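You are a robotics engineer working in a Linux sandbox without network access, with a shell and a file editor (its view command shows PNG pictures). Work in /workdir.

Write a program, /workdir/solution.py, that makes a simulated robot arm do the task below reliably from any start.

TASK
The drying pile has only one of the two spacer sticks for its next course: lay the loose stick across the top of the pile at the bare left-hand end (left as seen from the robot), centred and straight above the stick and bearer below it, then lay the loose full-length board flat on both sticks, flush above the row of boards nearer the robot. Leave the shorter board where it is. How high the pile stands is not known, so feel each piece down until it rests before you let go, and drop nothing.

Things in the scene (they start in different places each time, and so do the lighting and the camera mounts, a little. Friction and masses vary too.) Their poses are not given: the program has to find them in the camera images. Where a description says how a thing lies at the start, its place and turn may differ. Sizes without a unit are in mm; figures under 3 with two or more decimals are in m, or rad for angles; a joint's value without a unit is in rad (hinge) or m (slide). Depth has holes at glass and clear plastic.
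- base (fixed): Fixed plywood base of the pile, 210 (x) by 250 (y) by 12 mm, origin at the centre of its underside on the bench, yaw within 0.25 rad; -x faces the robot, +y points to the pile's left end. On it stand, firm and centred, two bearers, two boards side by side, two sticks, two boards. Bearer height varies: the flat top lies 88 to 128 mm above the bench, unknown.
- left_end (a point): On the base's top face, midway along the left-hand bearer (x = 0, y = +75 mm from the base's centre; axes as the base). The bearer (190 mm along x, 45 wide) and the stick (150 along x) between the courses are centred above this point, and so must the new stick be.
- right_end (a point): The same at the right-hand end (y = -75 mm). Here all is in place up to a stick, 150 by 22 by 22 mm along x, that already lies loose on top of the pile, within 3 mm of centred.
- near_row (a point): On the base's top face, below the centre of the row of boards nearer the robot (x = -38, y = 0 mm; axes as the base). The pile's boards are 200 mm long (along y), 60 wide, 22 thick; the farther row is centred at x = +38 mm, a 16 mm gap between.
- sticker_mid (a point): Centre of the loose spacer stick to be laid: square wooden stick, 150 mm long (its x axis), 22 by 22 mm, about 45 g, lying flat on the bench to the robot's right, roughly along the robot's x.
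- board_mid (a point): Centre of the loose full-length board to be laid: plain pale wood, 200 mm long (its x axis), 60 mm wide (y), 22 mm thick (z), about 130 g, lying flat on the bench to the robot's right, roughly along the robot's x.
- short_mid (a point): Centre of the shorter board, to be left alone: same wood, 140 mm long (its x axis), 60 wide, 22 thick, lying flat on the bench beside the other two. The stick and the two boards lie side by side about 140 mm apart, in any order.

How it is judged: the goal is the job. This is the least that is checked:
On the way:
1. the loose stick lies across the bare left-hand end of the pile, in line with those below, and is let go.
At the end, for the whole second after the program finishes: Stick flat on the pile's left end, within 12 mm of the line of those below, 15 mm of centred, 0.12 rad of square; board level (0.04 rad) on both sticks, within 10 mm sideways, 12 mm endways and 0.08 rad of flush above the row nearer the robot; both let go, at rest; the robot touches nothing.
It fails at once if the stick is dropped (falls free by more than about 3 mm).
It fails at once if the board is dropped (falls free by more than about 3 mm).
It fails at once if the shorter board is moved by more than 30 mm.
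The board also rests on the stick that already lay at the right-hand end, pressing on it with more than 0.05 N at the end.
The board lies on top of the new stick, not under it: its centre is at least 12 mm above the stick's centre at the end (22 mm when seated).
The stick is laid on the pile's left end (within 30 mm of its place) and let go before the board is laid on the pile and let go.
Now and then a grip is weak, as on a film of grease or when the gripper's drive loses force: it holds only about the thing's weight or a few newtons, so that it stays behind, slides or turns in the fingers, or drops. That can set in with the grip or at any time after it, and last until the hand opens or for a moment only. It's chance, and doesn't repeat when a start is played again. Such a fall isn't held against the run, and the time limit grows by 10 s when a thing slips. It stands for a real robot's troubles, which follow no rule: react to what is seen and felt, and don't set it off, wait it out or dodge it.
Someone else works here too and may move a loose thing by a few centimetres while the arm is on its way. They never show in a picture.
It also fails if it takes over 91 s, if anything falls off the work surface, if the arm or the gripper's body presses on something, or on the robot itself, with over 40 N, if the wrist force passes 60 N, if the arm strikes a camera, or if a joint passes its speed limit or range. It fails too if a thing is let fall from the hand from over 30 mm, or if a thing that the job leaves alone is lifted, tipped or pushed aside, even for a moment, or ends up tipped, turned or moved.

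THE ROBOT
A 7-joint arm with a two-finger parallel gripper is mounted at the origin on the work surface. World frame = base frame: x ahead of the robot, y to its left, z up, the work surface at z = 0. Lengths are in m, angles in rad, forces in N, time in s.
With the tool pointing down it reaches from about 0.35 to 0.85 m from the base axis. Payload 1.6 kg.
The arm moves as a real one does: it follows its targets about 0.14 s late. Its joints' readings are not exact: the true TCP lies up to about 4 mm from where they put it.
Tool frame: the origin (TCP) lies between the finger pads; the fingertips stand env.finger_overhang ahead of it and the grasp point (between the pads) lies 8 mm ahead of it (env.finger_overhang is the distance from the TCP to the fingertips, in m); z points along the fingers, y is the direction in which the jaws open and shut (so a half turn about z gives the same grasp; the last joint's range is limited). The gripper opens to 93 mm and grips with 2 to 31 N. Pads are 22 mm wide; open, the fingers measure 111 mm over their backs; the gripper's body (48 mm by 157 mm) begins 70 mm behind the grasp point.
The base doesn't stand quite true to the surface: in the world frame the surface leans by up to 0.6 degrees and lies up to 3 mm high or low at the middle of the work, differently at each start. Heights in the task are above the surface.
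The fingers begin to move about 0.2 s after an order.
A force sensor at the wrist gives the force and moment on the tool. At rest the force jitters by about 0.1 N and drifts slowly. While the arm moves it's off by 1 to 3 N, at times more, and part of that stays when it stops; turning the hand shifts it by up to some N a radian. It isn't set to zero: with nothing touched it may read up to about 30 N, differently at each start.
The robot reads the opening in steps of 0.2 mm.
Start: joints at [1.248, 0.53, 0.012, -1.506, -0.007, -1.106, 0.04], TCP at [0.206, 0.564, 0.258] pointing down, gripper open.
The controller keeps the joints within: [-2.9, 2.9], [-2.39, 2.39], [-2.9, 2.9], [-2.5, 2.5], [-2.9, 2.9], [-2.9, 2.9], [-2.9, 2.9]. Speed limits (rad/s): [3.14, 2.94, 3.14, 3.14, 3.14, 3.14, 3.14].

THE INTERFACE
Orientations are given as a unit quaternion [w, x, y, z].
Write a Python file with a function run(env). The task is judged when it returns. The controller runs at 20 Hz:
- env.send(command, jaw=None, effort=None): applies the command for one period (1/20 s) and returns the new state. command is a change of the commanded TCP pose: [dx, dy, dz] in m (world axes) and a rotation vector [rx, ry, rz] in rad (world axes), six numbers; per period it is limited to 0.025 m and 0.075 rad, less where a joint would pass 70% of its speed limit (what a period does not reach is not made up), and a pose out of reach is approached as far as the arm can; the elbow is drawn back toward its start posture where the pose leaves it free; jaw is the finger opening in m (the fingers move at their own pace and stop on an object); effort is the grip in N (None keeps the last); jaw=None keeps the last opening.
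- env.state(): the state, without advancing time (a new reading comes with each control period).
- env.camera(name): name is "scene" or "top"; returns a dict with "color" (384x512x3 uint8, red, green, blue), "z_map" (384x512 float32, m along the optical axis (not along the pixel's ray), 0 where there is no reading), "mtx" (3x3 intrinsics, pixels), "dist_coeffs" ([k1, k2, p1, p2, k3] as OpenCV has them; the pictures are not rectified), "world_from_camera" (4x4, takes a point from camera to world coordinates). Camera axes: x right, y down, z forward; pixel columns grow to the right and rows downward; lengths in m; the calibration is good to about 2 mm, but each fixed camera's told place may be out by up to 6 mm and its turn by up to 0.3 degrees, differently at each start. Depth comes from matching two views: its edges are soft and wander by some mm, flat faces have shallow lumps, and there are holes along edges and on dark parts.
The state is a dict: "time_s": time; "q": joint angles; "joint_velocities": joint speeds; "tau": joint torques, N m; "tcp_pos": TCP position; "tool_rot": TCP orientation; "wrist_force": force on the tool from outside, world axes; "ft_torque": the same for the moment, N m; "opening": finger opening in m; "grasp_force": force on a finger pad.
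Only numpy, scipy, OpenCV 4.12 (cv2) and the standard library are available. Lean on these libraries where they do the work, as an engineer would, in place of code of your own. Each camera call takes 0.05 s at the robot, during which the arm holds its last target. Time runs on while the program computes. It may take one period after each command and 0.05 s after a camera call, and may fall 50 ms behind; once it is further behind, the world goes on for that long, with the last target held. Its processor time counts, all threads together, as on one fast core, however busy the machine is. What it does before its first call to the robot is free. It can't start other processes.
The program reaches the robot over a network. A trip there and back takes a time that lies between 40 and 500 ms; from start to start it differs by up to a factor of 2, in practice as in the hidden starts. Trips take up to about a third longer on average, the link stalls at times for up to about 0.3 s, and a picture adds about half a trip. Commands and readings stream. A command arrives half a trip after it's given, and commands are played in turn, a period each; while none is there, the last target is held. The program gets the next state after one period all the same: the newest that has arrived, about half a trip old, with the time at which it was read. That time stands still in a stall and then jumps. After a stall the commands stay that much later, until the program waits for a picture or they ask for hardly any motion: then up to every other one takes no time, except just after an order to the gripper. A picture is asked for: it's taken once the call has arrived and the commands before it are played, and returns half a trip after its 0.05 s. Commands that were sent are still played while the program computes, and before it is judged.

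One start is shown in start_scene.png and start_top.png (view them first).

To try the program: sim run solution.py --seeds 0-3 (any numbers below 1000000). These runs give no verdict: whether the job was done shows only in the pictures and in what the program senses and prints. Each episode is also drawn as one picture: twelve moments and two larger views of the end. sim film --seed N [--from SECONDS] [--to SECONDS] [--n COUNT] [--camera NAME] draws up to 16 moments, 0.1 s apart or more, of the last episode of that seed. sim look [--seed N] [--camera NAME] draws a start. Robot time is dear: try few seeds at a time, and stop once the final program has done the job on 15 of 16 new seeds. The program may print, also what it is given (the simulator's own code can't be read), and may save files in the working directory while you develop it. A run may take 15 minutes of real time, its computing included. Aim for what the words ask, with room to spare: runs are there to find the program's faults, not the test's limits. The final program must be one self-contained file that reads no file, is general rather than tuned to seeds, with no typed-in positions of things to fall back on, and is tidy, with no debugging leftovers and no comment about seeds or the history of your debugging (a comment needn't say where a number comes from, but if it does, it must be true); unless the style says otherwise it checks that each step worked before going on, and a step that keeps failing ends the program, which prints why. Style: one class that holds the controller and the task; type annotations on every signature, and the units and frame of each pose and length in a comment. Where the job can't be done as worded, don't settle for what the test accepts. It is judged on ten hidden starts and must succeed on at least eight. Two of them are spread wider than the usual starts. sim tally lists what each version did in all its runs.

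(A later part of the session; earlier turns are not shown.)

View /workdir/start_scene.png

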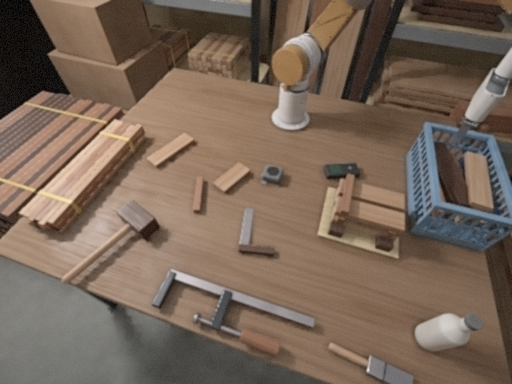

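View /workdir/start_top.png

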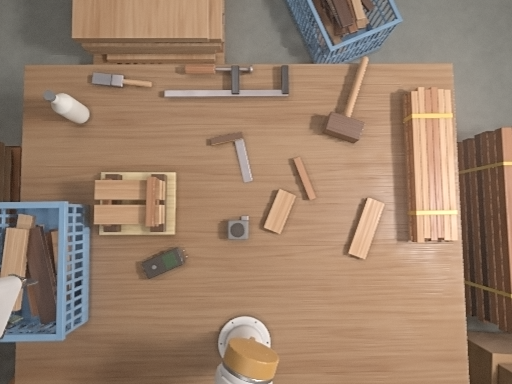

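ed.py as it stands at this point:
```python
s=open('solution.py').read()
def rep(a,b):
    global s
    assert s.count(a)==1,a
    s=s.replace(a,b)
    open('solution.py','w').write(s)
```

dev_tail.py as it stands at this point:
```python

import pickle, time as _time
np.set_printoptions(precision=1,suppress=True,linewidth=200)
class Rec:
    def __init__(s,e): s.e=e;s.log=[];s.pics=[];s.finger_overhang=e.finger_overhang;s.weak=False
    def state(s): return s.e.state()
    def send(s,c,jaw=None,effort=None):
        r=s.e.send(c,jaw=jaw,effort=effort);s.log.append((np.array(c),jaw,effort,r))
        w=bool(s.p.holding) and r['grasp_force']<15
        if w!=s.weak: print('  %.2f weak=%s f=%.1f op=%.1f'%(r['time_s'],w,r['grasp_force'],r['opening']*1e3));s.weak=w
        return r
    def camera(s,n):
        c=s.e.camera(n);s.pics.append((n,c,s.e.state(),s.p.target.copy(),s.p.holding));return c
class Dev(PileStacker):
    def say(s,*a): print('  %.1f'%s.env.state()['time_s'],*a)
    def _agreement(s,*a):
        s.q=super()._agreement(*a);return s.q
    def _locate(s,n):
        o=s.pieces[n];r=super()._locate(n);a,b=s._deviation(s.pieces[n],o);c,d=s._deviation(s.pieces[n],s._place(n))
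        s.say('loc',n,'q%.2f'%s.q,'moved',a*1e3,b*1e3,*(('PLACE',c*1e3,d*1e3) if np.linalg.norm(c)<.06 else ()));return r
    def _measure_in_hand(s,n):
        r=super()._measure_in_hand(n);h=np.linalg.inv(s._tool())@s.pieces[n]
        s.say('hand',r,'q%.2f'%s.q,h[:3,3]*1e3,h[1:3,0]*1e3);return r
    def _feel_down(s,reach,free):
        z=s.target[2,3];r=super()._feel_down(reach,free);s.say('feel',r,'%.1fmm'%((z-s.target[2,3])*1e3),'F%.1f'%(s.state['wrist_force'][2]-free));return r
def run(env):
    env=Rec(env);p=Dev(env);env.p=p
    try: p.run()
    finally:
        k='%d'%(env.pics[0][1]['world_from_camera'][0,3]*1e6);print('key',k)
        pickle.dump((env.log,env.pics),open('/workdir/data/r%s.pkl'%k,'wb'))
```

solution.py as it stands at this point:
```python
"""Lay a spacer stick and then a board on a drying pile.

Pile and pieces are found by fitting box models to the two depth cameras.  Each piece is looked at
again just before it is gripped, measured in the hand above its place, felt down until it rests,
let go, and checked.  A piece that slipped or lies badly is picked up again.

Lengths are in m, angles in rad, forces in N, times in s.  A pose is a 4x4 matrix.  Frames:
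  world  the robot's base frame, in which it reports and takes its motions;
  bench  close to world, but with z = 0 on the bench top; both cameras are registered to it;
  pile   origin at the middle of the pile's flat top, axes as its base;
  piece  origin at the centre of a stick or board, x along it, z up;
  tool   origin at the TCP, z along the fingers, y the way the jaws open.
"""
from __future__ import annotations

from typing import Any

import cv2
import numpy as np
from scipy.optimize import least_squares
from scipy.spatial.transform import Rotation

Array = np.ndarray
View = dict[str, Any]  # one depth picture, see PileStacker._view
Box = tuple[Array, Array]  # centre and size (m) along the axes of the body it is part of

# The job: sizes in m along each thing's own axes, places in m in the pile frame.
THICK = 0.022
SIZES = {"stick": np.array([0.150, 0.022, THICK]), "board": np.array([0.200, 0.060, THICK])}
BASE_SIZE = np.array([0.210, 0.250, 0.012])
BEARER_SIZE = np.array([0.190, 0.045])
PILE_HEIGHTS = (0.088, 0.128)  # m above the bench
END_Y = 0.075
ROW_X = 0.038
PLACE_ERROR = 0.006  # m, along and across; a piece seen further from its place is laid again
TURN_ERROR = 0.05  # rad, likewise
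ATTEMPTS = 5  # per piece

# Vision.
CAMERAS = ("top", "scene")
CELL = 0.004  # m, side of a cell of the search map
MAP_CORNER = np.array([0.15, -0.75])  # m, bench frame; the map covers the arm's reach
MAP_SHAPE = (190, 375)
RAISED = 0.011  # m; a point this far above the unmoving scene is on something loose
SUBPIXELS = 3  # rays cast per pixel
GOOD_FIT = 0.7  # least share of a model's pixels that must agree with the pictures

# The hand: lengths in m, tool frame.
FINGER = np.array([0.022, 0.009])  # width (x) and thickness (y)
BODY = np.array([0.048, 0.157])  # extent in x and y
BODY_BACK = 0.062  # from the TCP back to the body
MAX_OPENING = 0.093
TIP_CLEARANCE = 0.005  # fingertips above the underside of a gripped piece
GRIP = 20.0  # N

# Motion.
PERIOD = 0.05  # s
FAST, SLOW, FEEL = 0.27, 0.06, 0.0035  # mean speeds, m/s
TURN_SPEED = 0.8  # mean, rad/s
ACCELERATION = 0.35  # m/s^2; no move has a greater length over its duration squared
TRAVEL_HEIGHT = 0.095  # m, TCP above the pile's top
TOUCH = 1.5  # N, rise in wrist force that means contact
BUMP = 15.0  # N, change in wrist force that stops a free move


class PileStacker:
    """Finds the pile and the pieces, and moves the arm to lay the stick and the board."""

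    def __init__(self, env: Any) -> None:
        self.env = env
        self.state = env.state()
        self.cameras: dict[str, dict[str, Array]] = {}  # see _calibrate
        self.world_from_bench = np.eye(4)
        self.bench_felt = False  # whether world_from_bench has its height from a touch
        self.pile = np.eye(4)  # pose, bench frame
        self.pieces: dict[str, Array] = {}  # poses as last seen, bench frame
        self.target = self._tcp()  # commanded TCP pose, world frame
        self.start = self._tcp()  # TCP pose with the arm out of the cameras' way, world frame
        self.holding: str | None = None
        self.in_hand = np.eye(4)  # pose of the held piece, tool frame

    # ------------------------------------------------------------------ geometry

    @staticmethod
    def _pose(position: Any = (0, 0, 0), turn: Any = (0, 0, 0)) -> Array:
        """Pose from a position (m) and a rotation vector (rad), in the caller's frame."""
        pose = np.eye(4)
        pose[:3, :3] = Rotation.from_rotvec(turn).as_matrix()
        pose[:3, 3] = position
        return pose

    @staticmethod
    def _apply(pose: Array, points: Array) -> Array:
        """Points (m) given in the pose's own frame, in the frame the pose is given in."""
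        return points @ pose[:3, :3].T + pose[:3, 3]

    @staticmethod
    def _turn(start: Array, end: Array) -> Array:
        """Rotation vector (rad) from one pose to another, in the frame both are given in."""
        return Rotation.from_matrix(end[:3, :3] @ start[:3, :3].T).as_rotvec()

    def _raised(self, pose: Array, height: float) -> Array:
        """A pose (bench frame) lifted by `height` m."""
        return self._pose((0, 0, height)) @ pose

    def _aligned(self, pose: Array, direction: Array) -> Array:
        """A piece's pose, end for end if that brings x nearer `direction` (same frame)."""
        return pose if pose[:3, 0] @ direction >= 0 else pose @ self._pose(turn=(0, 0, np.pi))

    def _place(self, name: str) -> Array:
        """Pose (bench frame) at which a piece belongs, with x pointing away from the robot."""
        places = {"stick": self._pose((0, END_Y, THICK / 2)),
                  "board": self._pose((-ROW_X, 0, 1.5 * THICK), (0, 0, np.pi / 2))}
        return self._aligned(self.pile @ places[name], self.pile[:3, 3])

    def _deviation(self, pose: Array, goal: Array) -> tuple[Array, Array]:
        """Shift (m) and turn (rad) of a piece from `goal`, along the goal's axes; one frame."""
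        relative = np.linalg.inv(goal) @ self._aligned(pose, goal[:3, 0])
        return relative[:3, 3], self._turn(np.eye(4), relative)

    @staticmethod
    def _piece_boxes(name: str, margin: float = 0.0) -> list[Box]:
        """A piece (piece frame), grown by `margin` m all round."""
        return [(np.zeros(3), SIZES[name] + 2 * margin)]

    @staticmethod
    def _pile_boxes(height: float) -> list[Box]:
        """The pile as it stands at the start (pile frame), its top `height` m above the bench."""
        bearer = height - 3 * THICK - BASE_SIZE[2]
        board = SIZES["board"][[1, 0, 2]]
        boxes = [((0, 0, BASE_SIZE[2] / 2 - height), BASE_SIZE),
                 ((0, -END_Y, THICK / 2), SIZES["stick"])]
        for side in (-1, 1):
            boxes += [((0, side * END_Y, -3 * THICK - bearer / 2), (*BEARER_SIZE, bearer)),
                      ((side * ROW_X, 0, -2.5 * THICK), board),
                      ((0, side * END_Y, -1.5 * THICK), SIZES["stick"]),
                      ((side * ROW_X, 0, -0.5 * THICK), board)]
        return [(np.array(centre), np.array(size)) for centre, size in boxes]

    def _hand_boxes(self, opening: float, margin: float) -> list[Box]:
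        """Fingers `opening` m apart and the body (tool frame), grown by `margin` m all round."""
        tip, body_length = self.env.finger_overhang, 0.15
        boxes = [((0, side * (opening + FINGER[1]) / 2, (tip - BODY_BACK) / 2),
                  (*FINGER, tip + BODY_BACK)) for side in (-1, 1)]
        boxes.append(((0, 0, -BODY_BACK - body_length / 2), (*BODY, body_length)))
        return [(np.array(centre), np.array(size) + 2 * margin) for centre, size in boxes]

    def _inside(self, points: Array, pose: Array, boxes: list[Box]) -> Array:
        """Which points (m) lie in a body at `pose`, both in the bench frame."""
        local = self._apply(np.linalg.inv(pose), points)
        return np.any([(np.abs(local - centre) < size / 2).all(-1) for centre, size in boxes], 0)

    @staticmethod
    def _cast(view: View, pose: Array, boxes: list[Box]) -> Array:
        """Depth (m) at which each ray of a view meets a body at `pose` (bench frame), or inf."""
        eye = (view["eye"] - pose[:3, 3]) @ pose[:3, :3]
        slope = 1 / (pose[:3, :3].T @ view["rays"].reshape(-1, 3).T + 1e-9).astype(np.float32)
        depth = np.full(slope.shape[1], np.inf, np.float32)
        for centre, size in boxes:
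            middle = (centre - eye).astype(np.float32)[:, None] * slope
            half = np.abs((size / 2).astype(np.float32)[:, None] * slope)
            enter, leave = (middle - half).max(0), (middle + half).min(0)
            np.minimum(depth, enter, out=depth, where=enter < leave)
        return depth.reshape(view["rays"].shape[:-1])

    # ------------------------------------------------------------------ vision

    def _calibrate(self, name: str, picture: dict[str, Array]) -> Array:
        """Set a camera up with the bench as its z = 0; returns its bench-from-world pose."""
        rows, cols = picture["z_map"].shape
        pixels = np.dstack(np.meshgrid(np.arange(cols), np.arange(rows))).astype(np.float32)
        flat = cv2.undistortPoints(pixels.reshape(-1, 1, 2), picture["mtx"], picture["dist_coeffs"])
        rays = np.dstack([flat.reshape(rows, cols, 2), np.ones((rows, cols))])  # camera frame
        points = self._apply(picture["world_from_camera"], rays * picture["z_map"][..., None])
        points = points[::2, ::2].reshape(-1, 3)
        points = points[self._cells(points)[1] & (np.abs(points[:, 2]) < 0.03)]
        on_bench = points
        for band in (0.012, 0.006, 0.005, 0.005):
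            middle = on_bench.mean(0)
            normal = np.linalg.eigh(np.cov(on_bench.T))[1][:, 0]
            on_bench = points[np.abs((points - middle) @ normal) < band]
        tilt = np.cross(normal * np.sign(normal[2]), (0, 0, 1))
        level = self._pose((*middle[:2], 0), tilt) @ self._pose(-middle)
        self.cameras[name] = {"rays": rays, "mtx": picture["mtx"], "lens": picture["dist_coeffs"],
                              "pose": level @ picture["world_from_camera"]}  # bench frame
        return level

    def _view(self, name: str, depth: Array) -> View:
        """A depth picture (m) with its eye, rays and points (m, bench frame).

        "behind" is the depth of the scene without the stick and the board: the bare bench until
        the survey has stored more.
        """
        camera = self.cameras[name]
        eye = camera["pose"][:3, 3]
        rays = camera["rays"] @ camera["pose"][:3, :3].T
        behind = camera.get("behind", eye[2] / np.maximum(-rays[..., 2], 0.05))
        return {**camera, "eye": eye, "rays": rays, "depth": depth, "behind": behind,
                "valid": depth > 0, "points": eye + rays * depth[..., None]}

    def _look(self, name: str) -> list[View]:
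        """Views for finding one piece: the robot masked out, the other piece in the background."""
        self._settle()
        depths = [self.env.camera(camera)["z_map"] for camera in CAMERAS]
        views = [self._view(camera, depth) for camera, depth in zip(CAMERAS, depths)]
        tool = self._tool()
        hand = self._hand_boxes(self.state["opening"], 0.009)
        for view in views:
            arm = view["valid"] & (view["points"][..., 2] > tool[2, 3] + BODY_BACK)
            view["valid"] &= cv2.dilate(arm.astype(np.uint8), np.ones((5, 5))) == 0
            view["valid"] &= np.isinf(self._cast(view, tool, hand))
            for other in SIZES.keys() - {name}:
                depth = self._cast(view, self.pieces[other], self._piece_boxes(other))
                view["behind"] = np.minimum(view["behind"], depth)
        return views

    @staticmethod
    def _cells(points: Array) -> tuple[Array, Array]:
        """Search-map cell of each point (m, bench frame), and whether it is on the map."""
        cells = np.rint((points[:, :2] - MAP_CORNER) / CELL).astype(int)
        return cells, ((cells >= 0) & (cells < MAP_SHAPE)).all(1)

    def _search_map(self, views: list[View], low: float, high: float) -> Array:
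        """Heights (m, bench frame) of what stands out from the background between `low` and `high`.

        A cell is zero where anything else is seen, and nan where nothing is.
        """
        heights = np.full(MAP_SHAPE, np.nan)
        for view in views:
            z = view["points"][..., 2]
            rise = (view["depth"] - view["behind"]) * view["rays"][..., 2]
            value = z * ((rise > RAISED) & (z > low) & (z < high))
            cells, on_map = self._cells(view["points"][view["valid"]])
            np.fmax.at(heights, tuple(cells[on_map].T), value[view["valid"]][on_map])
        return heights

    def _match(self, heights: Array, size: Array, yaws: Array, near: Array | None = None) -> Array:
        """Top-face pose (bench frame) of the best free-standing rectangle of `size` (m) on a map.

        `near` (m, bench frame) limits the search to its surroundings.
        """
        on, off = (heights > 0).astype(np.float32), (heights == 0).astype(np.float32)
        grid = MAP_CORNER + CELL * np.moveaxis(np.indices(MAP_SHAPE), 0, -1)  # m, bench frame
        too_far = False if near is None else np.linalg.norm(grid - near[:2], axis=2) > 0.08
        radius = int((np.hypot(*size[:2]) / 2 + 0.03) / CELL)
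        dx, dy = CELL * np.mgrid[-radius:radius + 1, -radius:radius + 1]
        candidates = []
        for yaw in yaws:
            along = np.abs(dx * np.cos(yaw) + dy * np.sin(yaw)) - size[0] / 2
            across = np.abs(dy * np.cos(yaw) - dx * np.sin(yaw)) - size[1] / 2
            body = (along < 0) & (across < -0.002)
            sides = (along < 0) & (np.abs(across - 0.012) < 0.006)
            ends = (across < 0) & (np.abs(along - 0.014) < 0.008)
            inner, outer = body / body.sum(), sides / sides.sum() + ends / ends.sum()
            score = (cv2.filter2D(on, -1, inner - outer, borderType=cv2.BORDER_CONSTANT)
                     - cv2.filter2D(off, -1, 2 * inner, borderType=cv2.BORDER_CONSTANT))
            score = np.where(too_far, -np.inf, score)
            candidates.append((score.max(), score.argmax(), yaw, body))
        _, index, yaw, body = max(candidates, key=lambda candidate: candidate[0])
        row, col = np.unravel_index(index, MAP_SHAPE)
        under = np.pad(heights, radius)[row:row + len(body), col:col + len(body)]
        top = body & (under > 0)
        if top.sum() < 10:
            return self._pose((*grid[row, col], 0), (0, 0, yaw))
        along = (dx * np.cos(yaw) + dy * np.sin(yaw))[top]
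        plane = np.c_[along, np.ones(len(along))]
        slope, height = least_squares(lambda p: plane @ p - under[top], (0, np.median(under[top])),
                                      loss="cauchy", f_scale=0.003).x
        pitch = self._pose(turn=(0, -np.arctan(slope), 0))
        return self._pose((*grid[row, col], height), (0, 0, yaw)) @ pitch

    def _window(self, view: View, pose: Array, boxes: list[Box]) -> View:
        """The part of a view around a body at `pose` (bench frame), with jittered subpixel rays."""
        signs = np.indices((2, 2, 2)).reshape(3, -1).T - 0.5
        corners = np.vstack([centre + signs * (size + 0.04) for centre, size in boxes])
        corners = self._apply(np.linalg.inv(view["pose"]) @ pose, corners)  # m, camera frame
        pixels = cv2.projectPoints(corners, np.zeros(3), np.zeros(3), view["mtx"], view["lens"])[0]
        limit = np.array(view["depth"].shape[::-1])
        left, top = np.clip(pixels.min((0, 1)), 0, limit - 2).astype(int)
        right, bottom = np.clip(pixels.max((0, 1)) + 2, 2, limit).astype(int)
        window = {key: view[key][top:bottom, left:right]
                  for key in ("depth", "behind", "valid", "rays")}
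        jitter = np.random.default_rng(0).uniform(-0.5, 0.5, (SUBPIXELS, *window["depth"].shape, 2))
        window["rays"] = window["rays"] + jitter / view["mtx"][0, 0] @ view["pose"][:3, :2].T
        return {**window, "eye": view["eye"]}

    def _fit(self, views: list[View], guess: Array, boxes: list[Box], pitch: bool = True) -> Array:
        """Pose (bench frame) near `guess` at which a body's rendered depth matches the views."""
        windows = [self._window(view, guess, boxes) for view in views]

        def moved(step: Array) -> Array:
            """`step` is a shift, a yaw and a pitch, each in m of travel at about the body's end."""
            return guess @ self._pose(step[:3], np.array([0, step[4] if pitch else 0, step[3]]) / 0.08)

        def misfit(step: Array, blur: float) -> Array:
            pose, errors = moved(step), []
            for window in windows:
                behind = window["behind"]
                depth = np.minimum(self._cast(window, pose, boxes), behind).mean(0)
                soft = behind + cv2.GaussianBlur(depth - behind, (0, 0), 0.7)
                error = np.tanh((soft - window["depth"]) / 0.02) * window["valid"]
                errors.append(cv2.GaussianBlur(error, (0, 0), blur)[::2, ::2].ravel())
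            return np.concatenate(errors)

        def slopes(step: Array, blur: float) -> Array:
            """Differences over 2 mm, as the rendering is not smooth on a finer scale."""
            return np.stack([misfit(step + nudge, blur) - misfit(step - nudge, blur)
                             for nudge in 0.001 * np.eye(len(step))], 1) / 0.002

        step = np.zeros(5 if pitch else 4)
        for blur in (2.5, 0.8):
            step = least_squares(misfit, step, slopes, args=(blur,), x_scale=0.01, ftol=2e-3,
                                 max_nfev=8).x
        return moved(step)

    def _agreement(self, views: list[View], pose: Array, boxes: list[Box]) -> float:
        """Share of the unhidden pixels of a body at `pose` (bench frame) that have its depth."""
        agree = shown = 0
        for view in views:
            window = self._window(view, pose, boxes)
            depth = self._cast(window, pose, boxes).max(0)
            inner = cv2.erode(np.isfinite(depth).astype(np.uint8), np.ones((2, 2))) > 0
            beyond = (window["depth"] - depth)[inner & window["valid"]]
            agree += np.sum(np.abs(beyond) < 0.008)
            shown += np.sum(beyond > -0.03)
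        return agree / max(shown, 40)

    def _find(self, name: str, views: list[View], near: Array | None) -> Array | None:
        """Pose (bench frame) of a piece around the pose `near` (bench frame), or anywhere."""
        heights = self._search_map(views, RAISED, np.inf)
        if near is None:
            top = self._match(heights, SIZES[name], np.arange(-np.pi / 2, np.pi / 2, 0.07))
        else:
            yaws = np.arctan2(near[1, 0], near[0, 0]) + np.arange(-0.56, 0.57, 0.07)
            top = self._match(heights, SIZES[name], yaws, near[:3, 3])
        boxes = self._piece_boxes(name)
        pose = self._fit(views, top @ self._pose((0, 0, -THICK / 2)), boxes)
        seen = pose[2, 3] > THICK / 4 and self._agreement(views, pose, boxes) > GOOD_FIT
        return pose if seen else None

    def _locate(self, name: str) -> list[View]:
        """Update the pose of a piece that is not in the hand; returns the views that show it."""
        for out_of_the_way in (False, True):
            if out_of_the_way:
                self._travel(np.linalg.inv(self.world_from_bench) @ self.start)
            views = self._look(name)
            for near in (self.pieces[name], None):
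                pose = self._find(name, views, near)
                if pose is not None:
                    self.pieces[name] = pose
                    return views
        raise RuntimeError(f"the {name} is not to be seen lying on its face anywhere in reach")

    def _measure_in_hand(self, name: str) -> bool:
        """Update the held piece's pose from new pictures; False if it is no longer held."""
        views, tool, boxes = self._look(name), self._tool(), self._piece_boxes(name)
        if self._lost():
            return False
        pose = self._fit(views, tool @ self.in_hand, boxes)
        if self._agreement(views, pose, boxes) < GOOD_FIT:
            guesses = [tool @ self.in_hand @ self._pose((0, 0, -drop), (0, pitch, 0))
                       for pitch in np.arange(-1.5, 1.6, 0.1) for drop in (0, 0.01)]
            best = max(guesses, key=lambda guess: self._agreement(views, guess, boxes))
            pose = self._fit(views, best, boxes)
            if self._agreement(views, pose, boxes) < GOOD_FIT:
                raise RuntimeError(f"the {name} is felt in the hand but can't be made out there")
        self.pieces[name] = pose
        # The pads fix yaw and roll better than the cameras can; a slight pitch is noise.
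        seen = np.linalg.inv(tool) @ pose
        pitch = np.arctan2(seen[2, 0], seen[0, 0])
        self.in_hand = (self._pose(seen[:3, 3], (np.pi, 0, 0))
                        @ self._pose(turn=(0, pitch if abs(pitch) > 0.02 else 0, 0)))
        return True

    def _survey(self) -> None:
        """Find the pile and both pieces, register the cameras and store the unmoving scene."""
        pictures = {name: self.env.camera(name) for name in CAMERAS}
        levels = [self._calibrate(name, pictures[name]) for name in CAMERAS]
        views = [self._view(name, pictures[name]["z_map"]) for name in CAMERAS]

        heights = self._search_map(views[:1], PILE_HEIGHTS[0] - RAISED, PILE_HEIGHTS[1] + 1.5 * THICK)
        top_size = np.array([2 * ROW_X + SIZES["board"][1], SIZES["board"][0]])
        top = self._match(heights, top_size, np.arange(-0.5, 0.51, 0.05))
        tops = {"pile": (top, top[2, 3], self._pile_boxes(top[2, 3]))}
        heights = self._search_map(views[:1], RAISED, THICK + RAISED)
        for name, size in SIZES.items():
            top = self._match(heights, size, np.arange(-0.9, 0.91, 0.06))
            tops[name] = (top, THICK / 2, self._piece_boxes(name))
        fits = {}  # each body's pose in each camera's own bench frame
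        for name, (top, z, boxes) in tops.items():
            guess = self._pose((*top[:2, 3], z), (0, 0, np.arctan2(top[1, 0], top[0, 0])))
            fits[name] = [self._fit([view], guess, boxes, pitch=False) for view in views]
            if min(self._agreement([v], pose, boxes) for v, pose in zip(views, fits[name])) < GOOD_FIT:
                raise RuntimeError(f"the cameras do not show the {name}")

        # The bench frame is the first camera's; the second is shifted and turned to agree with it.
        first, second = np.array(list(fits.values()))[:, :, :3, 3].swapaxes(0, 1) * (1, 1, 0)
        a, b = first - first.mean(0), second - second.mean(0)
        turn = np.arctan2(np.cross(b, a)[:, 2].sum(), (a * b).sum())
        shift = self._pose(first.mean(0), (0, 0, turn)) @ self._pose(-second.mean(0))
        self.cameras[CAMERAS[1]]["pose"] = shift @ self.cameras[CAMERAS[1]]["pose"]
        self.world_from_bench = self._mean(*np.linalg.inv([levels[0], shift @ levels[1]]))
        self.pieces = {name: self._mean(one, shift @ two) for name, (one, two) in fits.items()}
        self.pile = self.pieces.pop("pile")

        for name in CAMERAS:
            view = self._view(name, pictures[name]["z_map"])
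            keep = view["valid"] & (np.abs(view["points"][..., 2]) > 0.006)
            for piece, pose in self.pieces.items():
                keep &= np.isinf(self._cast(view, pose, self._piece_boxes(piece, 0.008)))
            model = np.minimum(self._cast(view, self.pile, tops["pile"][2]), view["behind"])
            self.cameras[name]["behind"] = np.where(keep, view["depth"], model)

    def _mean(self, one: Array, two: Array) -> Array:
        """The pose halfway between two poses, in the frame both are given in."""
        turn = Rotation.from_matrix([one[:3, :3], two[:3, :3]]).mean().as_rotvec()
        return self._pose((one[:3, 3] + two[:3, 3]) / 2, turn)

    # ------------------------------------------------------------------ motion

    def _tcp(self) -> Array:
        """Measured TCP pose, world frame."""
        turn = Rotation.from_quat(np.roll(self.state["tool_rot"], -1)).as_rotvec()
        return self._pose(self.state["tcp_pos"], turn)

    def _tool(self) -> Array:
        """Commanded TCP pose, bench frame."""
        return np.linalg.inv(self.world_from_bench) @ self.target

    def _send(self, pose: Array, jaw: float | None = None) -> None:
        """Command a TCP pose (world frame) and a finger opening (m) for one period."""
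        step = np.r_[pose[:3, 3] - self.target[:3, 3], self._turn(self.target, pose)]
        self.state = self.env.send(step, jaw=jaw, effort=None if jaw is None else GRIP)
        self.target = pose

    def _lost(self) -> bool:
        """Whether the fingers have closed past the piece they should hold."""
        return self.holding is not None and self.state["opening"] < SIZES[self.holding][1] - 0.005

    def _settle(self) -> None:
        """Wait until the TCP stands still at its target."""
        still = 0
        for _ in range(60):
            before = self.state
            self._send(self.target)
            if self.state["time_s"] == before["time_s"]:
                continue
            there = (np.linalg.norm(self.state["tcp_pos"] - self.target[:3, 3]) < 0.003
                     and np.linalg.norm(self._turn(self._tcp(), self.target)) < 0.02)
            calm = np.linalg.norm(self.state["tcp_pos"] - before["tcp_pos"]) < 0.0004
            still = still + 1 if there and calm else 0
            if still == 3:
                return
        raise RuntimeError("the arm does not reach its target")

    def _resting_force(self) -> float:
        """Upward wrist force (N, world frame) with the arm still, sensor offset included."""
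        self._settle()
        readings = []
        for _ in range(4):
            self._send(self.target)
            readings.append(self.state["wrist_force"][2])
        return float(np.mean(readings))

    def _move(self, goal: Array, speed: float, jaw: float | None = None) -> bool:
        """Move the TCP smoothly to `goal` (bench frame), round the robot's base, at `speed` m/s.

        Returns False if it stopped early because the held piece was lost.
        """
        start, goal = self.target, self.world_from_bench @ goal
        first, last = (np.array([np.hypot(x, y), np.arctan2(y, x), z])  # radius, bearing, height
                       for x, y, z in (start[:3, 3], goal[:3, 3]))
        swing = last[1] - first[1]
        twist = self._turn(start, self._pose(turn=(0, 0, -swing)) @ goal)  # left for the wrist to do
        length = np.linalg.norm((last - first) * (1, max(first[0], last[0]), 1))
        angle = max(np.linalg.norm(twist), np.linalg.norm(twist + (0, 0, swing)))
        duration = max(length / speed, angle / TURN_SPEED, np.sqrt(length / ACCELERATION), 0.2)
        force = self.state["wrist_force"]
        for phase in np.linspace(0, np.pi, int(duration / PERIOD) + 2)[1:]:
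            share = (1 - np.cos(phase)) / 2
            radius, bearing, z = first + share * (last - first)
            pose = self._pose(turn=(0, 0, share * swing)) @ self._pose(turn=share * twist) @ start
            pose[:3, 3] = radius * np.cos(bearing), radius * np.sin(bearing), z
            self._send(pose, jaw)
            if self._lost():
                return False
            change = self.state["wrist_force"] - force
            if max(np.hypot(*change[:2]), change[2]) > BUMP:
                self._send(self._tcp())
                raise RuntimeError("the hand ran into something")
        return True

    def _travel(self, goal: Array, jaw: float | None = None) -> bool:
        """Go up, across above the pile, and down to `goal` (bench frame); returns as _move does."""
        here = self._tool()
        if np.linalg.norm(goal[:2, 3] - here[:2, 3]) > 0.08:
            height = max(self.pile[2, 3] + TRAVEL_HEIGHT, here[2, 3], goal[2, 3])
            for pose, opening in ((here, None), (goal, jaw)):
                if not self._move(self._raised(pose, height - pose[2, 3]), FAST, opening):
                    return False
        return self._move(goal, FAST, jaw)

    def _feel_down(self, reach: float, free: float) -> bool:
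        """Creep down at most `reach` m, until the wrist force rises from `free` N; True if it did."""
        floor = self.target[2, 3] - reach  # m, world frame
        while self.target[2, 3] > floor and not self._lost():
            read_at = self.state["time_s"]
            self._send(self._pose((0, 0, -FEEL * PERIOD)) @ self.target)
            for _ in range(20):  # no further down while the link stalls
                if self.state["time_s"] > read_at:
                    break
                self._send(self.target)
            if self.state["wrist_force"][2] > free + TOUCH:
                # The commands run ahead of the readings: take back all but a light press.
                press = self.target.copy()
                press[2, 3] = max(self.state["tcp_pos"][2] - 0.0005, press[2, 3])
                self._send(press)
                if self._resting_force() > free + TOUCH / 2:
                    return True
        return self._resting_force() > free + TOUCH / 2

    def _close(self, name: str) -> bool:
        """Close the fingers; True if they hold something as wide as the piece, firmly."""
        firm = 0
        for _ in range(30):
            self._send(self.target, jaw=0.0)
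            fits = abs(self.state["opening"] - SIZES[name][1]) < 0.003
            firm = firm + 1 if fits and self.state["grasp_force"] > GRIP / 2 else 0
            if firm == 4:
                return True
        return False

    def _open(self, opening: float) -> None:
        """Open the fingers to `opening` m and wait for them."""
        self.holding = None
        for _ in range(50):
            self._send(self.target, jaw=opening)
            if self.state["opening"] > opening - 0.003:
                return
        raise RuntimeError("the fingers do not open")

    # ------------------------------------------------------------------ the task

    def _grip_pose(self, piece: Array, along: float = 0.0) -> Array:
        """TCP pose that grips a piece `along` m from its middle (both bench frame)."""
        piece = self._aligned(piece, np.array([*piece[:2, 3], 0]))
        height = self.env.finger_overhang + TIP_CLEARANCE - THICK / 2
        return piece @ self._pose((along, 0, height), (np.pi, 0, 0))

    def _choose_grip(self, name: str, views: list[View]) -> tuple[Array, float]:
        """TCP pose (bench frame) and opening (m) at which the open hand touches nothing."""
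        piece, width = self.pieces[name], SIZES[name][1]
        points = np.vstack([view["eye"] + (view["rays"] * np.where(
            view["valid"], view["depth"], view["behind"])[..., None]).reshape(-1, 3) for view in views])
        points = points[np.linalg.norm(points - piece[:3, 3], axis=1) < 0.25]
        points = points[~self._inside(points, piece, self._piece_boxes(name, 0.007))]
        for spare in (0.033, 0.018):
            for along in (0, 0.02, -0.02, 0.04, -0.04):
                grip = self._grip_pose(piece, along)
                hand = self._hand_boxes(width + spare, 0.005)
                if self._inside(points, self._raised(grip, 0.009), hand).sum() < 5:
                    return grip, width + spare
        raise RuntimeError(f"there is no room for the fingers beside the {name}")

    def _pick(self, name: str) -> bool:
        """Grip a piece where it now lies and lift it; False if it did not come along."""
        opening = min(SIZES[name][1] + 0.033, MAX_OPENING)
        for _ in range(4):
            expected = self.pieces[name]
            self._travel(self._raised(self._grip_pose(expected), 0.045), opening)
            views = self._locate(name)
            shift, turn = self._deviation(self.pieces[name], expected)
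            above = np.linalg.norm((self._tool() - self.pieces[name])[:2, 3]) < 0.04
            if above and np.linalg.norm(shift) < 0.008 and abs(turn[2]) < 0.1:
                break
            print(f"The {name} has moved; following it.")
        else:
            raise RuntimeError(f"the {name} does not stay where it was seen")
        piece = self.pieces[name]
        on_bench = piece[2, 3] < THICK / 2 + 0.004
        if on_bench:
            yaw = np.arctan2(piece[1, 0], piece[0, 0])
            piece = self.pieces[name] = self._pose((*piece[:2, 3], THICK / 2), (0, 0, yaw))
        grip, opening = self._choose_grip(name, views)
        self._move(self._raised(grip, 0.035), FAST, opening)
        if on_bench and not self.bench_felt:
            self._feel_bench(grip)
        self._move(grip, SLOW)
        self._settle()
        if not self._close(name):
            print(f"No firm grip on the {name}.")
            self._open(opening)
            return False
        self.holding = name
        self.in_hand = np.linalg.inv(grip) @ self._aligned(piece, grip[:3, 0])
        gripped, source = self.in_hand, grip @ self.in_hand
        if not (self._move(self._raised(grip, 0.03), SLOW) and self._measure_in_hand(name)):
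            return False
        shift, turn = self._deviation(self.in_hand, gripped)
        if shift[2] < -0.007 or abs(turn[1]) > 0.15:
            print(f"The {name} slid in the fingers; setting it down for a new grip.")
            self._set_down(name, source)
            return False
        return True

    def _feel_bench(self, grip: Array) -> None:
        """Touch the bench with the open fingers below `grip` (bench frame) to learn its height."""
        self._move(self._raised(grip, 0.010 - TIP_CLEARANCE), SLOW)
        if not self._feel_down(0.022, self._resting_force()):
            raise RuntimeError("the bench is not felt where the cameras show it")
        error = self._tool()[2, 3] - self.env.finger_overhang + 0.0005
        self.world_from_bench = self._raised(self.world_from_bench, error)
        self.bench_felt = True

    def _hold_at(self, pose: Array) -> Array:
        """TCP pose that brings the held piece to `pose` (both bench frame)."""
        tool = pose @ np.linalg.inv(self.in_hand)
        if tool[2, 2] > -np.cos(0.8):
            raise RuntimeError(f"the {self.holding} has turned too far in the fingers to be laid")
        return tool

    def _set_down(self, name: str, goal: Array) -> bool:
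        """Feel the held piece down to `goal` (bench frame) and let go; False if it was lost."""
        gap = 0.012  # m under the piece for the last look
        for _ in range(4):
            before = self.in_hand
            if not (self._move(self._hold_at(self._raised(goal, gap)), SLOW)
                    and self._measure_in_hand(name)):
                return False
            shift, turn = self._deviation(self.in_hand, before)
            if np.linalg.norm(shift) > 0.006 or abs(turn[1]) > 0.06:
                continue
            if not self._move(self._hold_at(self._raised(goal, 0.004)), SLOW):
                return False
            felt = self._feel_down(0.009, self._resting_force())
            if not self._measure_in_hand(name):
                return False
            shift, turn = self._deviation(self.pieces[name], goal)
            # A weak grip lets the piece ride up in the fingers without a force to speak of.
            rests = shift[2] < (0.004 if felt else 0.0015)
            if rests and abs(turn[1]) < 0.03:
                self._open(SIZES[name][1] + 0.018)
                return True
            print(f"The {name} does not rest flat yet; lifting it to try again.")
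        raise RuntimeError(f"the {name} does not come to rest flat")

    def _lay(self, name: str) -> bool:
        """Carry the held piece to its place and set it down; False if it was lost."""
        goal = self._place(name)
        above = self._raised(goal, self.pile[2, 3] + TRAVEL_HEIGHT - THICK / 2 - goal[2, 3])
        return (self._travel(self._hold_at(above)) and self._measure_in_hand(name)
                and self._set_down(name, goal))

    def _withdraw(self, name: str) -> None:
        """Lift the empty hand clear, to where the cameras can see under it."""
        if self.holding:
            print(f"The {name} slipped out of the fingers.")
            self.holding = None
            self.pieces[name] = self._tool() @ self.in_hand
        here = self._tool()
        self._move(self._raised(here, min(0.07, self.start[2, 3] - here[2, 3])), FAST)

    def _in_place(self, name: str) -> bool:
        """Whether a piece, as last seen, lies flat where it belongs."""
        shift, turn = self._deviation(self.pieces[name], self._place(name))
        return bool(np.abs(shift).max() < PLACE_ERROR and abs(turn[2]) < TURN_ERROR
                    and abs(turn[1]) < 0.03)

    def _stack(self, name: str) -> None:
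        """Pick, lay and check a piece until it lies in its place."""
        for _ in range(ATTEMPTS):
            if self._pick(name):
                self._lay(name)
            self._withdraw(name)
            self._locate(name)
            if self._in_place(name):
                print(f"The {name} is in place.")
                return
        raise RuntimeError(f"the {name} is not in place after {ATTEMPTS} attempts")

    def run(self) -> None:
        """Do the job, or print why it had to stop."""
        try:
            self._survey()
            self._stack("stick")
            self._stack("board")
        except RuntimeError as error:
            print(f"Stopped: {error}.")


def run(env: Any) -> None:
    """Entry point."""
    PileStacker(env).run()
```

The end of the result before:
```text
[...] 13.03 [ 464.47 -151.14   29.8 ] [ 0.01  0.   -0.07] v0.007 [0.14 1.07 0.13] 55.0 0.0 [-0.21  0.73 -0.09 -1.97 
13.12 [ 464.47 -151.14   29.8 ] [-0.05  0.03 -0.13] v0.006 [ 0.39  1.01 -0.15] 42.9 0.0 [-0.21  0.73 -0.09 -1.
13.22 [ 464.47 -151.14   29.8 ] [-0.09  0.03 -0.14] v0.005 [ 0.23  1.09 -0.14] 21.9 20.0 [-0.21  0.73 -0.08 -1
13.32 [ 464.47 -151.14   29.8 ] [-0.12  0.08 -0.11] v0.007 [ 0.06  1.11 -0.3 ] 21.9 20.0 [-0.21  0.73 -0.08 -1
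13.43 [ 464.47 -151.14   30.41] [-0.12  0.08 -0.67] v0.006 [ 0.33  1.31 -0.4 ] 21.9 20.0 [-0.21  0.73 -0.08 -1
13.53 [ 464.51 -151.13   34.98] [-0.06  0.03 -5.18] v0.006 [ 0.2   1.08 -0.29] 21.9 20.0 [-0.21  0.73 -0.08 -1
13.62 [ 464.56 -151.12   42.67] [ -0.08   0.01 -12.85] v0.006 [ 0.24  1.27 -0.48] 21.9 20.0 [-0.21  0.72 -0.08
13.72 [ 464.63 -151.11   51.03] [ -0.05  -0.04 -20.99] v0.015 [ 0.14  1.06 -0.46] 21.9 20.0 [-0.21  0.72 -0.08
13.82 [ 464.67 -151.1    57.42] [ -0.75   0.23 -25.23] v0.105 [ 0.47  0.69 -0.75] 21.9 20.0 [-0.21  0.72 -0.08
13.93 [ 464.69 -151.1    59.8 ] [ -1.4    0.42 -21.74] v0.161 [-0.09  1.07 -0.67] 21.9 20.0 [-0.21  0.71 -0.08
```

```bash
cd /workdir; python3 - <<'E'
from ed import *
import ed
rep('''TURN_ERROR = 0.05  # rad, likewise
ATTEMPTS = 5  # per piece
''','''TURN_ERROR = {"stick": 0.07, "board": 0.04}  # rad, likewise
ATTEMPTS = 7  # for both pieces together
''')
rep('''GOOD_FIT = 0.7  # least share of a model's pixels that must agree with the pictures
''','''GOOD_FIT = 0.7  # least share of a model's pixels that must agree with the pictures
PITCH_NOISE = {"stick": 0.08, "board": 0.025}  # rad; a smaller pitch is not taken for real
''')
rep('''GRIP = 20.0  # N
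''','''GRIP = 20.0  # N, for carrying
LIGHT_GRIP = 6.0  # N; holds a piece, but lets it swivel flat as it lands
''')
rep("TOUCH = 1.5  # N","TOUCH = 3.0  # N")
rep("abs(pitch) > 0.02 else","abs(pitch) > PITCH_NOISE[name] else")
rep("better than the cameras can; a slight pitch is noise.","better than the cameras can.")
rep('''    def _send(self, pose: Array, jaw: float | None = None) -> None:
        """Command a TCP pose (world frame) and a finger opening (m) for one period."""''','''    def _send(self, pose: Array, jaw: float | None = None, effort: float | None = None) -> None:
        """Command a TCP pose (world frame), a finger opening (m) and a grip (N) for one period."""''')
rep("effort=None if jaw is None else GRIP","effort=effort")
rep("self._send(self.target, jaw=0.0)","self._send(self.target, jaw=0.0, effort=GRIP)")
rep("self._send(self.target, jaw=opening)","self._send(self.target, jaw=opening)")
a=ed.s.index('    def _feel_down');b=ed.s.index('    def _close')
rep(ed.s[a:b],'''    def _feel_down(self, reach: float) -> float | None:
        """Creep down at most `reach` m; returns the TCP's height (m, world frame) at contact."""
        free = self._resting_force()
        floor = self.target[2, 3] - reach  # m, world frame
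        while self.target[2, 3] > floor and not self._lost():
            read_at = self.state["time_s"]
            self._send(self._pose((0, 0, -FEEL * PERIOD)) @ self.target)
            for _ in range(20):  # no further down while the link stalls
                if self.state["time_s"] > read_at:
                    break
                self._send(self.target)
            if self.state["wrist_force"][2] > free + TOUCH:
                height = float(self.state["tcp_pos"][2])
                if self._resting_force() > free + TOUCH / 2:
                    return height
        return None

''')
rep('''        if not self._feel_down(0.022, self._resting_force()):
            raise RuntimeError("the bench is not felt where the cameras show it")
        error = self._tool()[2, 3] - self.env.finger_overhang + 0.0005
''','''        height = self._feel_down(0.022)
        if height is None:
            raise RuntimeError("the bench is not felt where the cameras show it")
        error = height - self.env.finger_overhang - (self.world_from_bench @ (*grip[:2, 3], 0, 1))[2]
''')
rep('''abs(turn[1]) > 0.06:
                continue
            if not self._move(self._hold_at(self._raised(goal, 0.004)), SLOW):
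                return False
            felt = self._feel_down(0.009, self._resting_force())
''','''abs(turn[1]) > 0.1:
                continue
            self._send(self.target, effort=LIGHT_GRIP)
            if not self._move(self._hold_at(self._raised(goal, 0.004)), SLOW):
                return False
            felt = self._feel_down(0.010) is not None
''')
rep('''            if rests and abs(turn[1]) < 0.03:''','''            if rests and abs(turn[1]) < PITCH_NOISE[name]:''')
rep('''lifting it to try again.")
''','''lifting it to try again.")
            self._send(self.target, effort=GRIP)
''')
rep('''abs(turn[2]) < TURN_ERROR
                    and abs(turn[1]) < 0.03)''','''abs(turn[2]) < TURN_ERROR[name]
                    and abs(turn[1]) < PITCH_NOISE[name])''')
rep('''            inner = cv2.erode(np.isfinite(depth).astype(np.uint8), np.ones((2, 2))) > 0
''','''            in_front = depth < window["behind"] + 0.008
            inner = cv2.erode(in_front.astype(np.uint8), np.ones((2, 2))) > 0
''')
a=ed.s.index('    def _stack');b=ed.s.index('def run(env')
rep(ed.s[a:b],'''    def _check_sticks(self) -> None:
        """Update the laid stick's pose, and make sure that the other still lies on the pile."""
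        views, boxes = self._look("stick"), self._piece_boxes("stick")
        if self._agreement(views, self.pile @ self._pose((0, -END_Y, THICK / 2)), boxes) < 0.4:
            raise RuntimeError("the stick at the right-hand end is no longer in its place")
        pose = self._fit(views, self.pieces["stick"], boxes, pitch=False)
        if self._agreement(views, pose, boxes) > GOOD_FIT:
            self.pieces["stick"] = pose
        else:
            self._locate("stick")

    def _next_piece(self) -> str | None:
        """The piece to lay next, or None when both are in place."""
        covered = self.pieces["board"][2, 3] > self.pile[2, 3] + THICK
        if not self._in_place("stick") and not covered:
            return "stick"
        if not self._in_place("board"):
            return "board"
        if not self._in_place("stick"):
            raise RuntimeError("the stick has shifted under the board")
        return None

    def run(self) -> None:
        """Do the job, or print why it had to stop."""
        try:
            self._survey()
            attempts = 0
            while name := self._next_piece():
                if attempts == ATTEMPTS:
                    raise RuntimeError(f"the {name} is still not in place after {attempts} attempts")
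                attempts += 1
                if self._pick(name):
                    self._lay(name)
                self._withdraw(name)
                self._locate(name)
                if name == "board":
                    self._check_sticks()
            print("Done: the stick and the board are in place.")
        except RuntimeError as error:
            print(f"Stopped: {error}.")


''')
d=open('dev_tail.py').read()
a=d.index('    def _feel_down');b=d.index('def run(env')
d=d[:a]+'''    def _feel_down(s,reach):
        z=s.target[2,3];r=super()._feel_down(reach);s.say('feel',r is not None,'%.1fmm'%((z-s.target[2,3])*1e3),'F%.1f'%(s.state['wrist_force'][2]-s.f0));return r
    def _resting_force(s):
        f=super()._resting_force();s.f0=getattr(s,'f1',0);s.f1=f;return f
    def _inside(s,p,pose,b):
        r=super()._inside(p,pose,b)
        if len(b)==3 and r.sum(): s.say('blocked',r.sum())
        return r
    def _check_sticks(s):
        super()._check_sticks();c,d=s._deviation(s.pieces['stick'],s._place('stick'));s.say('sticks q%.2f'%s.q,c*1e3,d*1e3)
'''+d[b:]
d=d.replace("r['grasp_force']<15","r['grasp_force']<5.5")
open('dev_tail.py','w').write(d)
E
cat solution.py dev_tail.py > dev.py; sim run dev.py --seeds 5-10
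```

```text
seed 5: ran (55.1 s, 1.81 s of it while the program computed)
  peaks (forces smoothed over 0.04 s; joint_speed as a share of its limit): {'wrist_N': 27.07, 'joint_speed': 0.3}
  printed:
      8.3 loc stick q0.99 moved [-0.5  0.8  2.3] [-2.3 36.  10.5]
      12.9 feel True 9.5mm F20.8
      16.4 hand True q1.00 [-0.3 -3.1 14.1] [  2.8 -47.5]
      21.6 hand True q0.91 [-0.3 -2.3 13.3] [5.6 6.1]
      24.0 hand True q0.98 [ 0.4 -1.3 12.3] [  6.2 -20.6]
      26.5 feel True 3.9mm F10.4
      27.5 hand True q0.95 [-0.6 -1.6 10.6] [ 3.9 -1.6]
      30.3 loc stick q0.97 moved [ 2.2  0.9 -0.1] [-0.  -6.  -6.5] PLACE [1.3 1.2 1.7] [ -0.   -7.5 -10.4]
      35.2 loc board q0.99 moved [-1.   0.  -0.4] [ 0.1 -1.5  3.1]
      39.3 hand True q0.98 [-0.  -0.9 13.3] [-7.6  2.7]
      43.4 hand True q0.96 [-0.7  3.7 13.5] [-3.9 16.2]
      45.5 hand True q0.97 [-0.9  2.3 14.3] [-5.1 18. ]
      48.7 feel True 6.3mm F12.6
      49.8 hand True q0.97 [-0.4  2.7 13.8] [-16.1  23.9]
      52.6 loc board q0.97 moved [-0.6 -0.2  0.9] [ -0.1 -15.9 -16.2] PLACE [-0.1 -0.6 -0.9] [-0.1  8.  -0. ]
      53.7 sticks q0.98 [-1.3  1.   0.9] [-0.  -7.5 -6.6]
    Done: the stick and the board are in place.
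    key 414683
seed 6: ran (54.13 s, 1.97 s of it while the program computed)
  peaks (forces smoothed over 0.04 s; joint_speed as a share of its limit): {'wrist_N': 14.95, 'joint_speed': 0.24}
  printed:
      9.2 loc stick q0.98 moved [-0.  -0.2  0.1] [ 0.  -4.4 11.4]
      13.7 feel True 9.5mm F10.7
      17.1 hand True q0.92 [ 1.1  1.6 13.3] [20.8 -8.5]
      22.8 hand True q0.89 [-0.9 -2.6 13.4] [ 14.1 -31.9]
      25.1 hand True q0.95 [-2.4 -2.2 13.9] [1.7 0.4]
      28.1 feel True 5.4mm F9.9
      29.0 hand True q0.95 [-2.  -2.7 13. ] [-0.2 -1.3]
      31.6 loc stick q0.97 moved [-1.2 -1.   0.6] [-0.  -0.5 18.1] PLACE [-0.8 -0.4  0.1] [-0.  -1.9 18.3]
      35.5 loc board q0.98 moved [-0.   0.6 -0.5] [ 0.   1.3 12.7]
      39.5 hand True q0.98 [ 0.1 -2.  13.9] [ 1.1 -7.2]
      43.4 hand True q0.95 [-1.3  0.5 13. ] [-6.6  6.5]
      45.5 hand True q0.96 [ 0.1  1.1 12. ] [ -1.4 -11.7]
      48.1 feel True 4.4mm F12.2
      49.1 hand True q0.97 [ 0.5  1.5 11. ] [ -4.1 -11. ]
      51.7 loc board q0.97 moved [-0.3  0.3 -0.3] [ 0.1 11.6  9. ] PLACE [ 0.1 -0.1  0.3] [ 0.   0.6 13.1]
      52.6 sticks q0.94 [-0.4  0.6  0.2] [-0.  -1.9  0.7]
    Done: the stick and the board are in place.
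    key 450148
seed 7: ran (54.08 s, 2.36 s of it while the program computed)
  peaks (forces smoothed over 0.04 s; joint_speed as a share of its limit): {'wrist_N': 26.68, 'joint_speed': 0.29}
  printed:
      7.4 loc stick q0.99 moved [-0.  -0.6  0.7] [ 0.  19.6  6.6]
      12.3 feel True 10.5mm F20.3
      15.8 hand True q0.94 [ 1.1 -2.2 13.2] [ -3.3 -22.5]
      19.7 hand True q0.92 [-2.9 -1.9 14.3] [2.1 2.3]
      22.1 hand True q0.97 [ 0.7 -1.7 14.2] [ -8.8 -37.2]
      25.2 feel True 5.8mm F8.2
      26.3 hand True q0.97 [-0.3 -1.  12.4] [-19.2 -25.1]
      29.1 loc stick q0.99 moved [-0.6  1.2  0.7] [  0.1  27.7 -16.4] PLACE [-1.6  0.4  0.8] [-0.   2.6  2.8]
      34.2 loc board q1.00 moved [ 0.8 -0.  -0. ] [-0.   2.1 -5.6]
      38.4 hand True q0.97 [-1.  -1.2 14.1] [-4.2 -7.3]
      42.7 hand True q0.96 [ 1.2 -0.5 12.9] [ 0.5 -7.9]
      44.8 hand True q0.96 [ 0.9 -0.1 13. ] [ 7.  -7.1]
      47.6 feel True 4.9mm F8.9
      48.7 hand True q0.97 [ 1.1 -0.4 11.7] [ -5.2 -13.8]
      51.5 loc board q0.98 moved [-0.3 -0.9  0.4] [ 0.   2.7 -3.7] PLACE [-0.1 -0.6  0.7] [  0.  -11.2   1.5]
      52.6 sticks q1.00 [-1.1 -0.2  1.2] [0.  2.6 9.2]
    Done: the stick and the board are in place.
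    key 395755
seed 8: ran (52.71 s, 2.22 s of it while the program computed)
  peaks (forces smoothed over 0.04 s; joint_speed as a share of its limit): {'wrist_N': 24.46, 'joint_speed': 0.31}; upsets: ['sticker was moved 16 mm at 5.7 s']
  printed:
      7.5 loc stick q0.97 moved [10.3 13.6 -0.7] [  1.8 -22.4  -5.8]
    The stick has moved; following it.
      9.2 loc stick q0.96 moved [-0.9 -1.5  0.4] [-1.2  6.5 23.7]
      13.2 feel True 7.5mm F19.3
      16.6 hand True q0.92 [ 2.5  0.9 10.7] [-11.4   5.9]
      20.1 hand True q0.91 [ 1.1  1.2 11.4] [28.6 37.6]
      22.5 hand True q0.98 [ 1.9  0.9 12.2] [37.7  7.4]
      24.9 feel True 3.7mm F11.0
      25.8 hand True q0.98 [ 1.   1.2 11.6] [23.4 11.7]
      28.5 loc stick q0.99 moved [ 0.7 -0.1 -0.4] [ 0.1 -5.6 -2.4] PLACE [-0.2 -0.4  0.6] [  0.1   6.1 -25.8]
      33.3 loc board q1.00 moved [-0.8 -0.2 -1.2] [ -0.  -10.8  -9.5]
      37.3 hand True q0.99 [ 0.2  0.6 11.7] [-21.3  19.8]
      41.6 hand True q0.95 [-3.2  5.9 13.1] [-21.3   6.2]
      43.6 hand True q0.97 [-2.8  4.9 14.3] [-30.3  16.5]
      46.7 feel True 6.0mm F12.4
      47.7 hand True q0.97 [-3.   5.4 12.6] [-18.3  13.6]
      50.3 loc board q0.97 moved [-0.4 -0.1 -0.3] [-0.1 -2.3 -2.8] PLACE [-0.5 -0.6 -0.6] [-0.1 11.2 15.5]
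      51.3 sticks q0.98 [-0.1 -1.   0.6] [ 0.1  6.1 -6.7]
    Done: the stick and the board are in place.
    key 440625
seed 9: ran (47.57 s, 1.65 s of it while the program computed)
  peaks (forces smoothed over 0.04 s; joint_speed as a share of its limit): {'wrist_N': 16.45, 'joint_speed': 0.28}; upsets: ['sticker was moved 22 mm at 5.0 s']
  printed:
      6.5 loc stick q0.95 moved [-15.6 -14.7   1.2] [ 0.1 43.4 12.1]
    The stick has moved; following it.
      7.8 loc stick q0.98 moved [-1.5 -1.8 -1.5] [  1.6 -68.8  29.6]
      11.9 feel True 8.4mm F13.7
      14.7 hand True q0.99 [ 0.9 -2.1 15.6] [-54.3 -39. ]
      18.6 hand True q0.91 [ 1.7 -3.5 10.2] [ 21.6 -18. ]
      20.6 hand True q0.97 [ 1.4 -4.  10.8] [35.2 -4.5]
      22.9 feel True 3.3mm F7.6
      23.6 hand True q0.98 [ 1.7 -3.6 10.2] [ 27.7 -20.5]
      25.7 loc stick q1.00 moved [ 0.4 -0.1 -0.2] [-0.2 -0.9 10.1] PLACE [ 0.8 -0.5  1. ] [ -0.4 -21.4 -17.6]
      30.4 loc board q0.99 moved [-0.4 -0.8  0.3] [-0.1  3.3 18. ]
      33.9 hand True q0.99 [-0.8 -3.1 13.4] [ 4.6 -6. ]
      37.9 hand True q0.96 [-1.   5.1 11.4] [-1.6  5.3]
      39.6 hand True q0.97 [-1.   4.9 12.3] [2.8 2.3]
      42.5 feel True 5.6mm F8.4
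      43.2 hand True q0.97 [-1.4  4.8 10.8] [-4.9 -0.7]
      45.4 loc board q0.97 moved [-1.  -0.9 -0.2] [-0.  -3.4 -2.3] PLACE [-1.3 -0.8 -0.3] [ 0.  -4.1  2.5]
      46.1 sticks q0.99 [ 0.8 -2.1  1. ] [ -0.7 -21.4  16.1]
    Done: the stick and the board are in place.
    key 422977
seed 10: ran (48.83 s, 2.2 s of it while the program computed)
  peaks (forces smoothed over 0.04 s; joint_speed as a share of its limit): {'wrist_N': 24.28, 'joint_speed': 0.3}
  printed:
      7.3 loc stick q0.97 moved [1.  0.2 0.1] [-0.  10.4  2.4]
      11.4 feel True 8.1mm F19.4
      14.5 hand True q0.92 [-0.5 -4.8 12.9] [ 6.7 22.6]
      18.4 hand True q0.89 [-1.9 -4.2 12.9] [34.3  1.3]
      20.6 hand True q0.97 [-1.5 -3.  12.3] [ 18.9 -25.7]
      23.3 feel True 4.7mm F9.3
      24.1 hand True q0.98 [-1.2 -4.3 10.1] [23.8 -8.9]
      26.5 loc stick q0.98 moved [ 0.9 -0.6 -1.3] [ -0.  -12.5  13. ] PLACE [1.3 0.7 0.1] [ -0.2 -21.4 -10.8]
      30.8 loc board q1.00 moved [-0.   0.4  0.5] [0.  9.7 3.7]
      34.5 hand True q0.99 [ 0.1 -2.7 12.2] [ 1.2 22.2]
      38.3 hand True q0.96 [ 0.7  4.2 12. ] [4.5 3.1]
      40.1 hand True q0.96 [ 0.8  3.5 12.7] [ 1.9 -0.9]
      43.1 feel True 5.6mm F10.1
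      43.9 hand True q0.97 [ 1.5  4.4 10.9] [ 1.8 -1.9]
      46.5 loc board q0.98 moved [-0.5  0.7 -0.1] [-0.  -2.9 -3.1] PLACE [ 0.1 -0.3  0.2] [-0.  -4.8 -4.9]
      47.4 sticks q0.99 [-0.4  0.6 -0.1] [ -0.2 -21.4 -10.1]
    Done: the stick and the board are in place.
    key 449555
seed 5 drawn, picture: /workdir/pics/film_22_5.png
seed 6 drawn, picture: /workdir/pics/film_22_6.png
seed 7 drawn, picture: /workdir/pics/film_22_7.png
seed 8 drawn, picture: /workdir/pics/film_22_8.png
seed 9 drawn, picture: /workdir/pics/film_22_9.png
seed 10 drawn, picture: /workdir/pics/film_22_10.png
6 run
```

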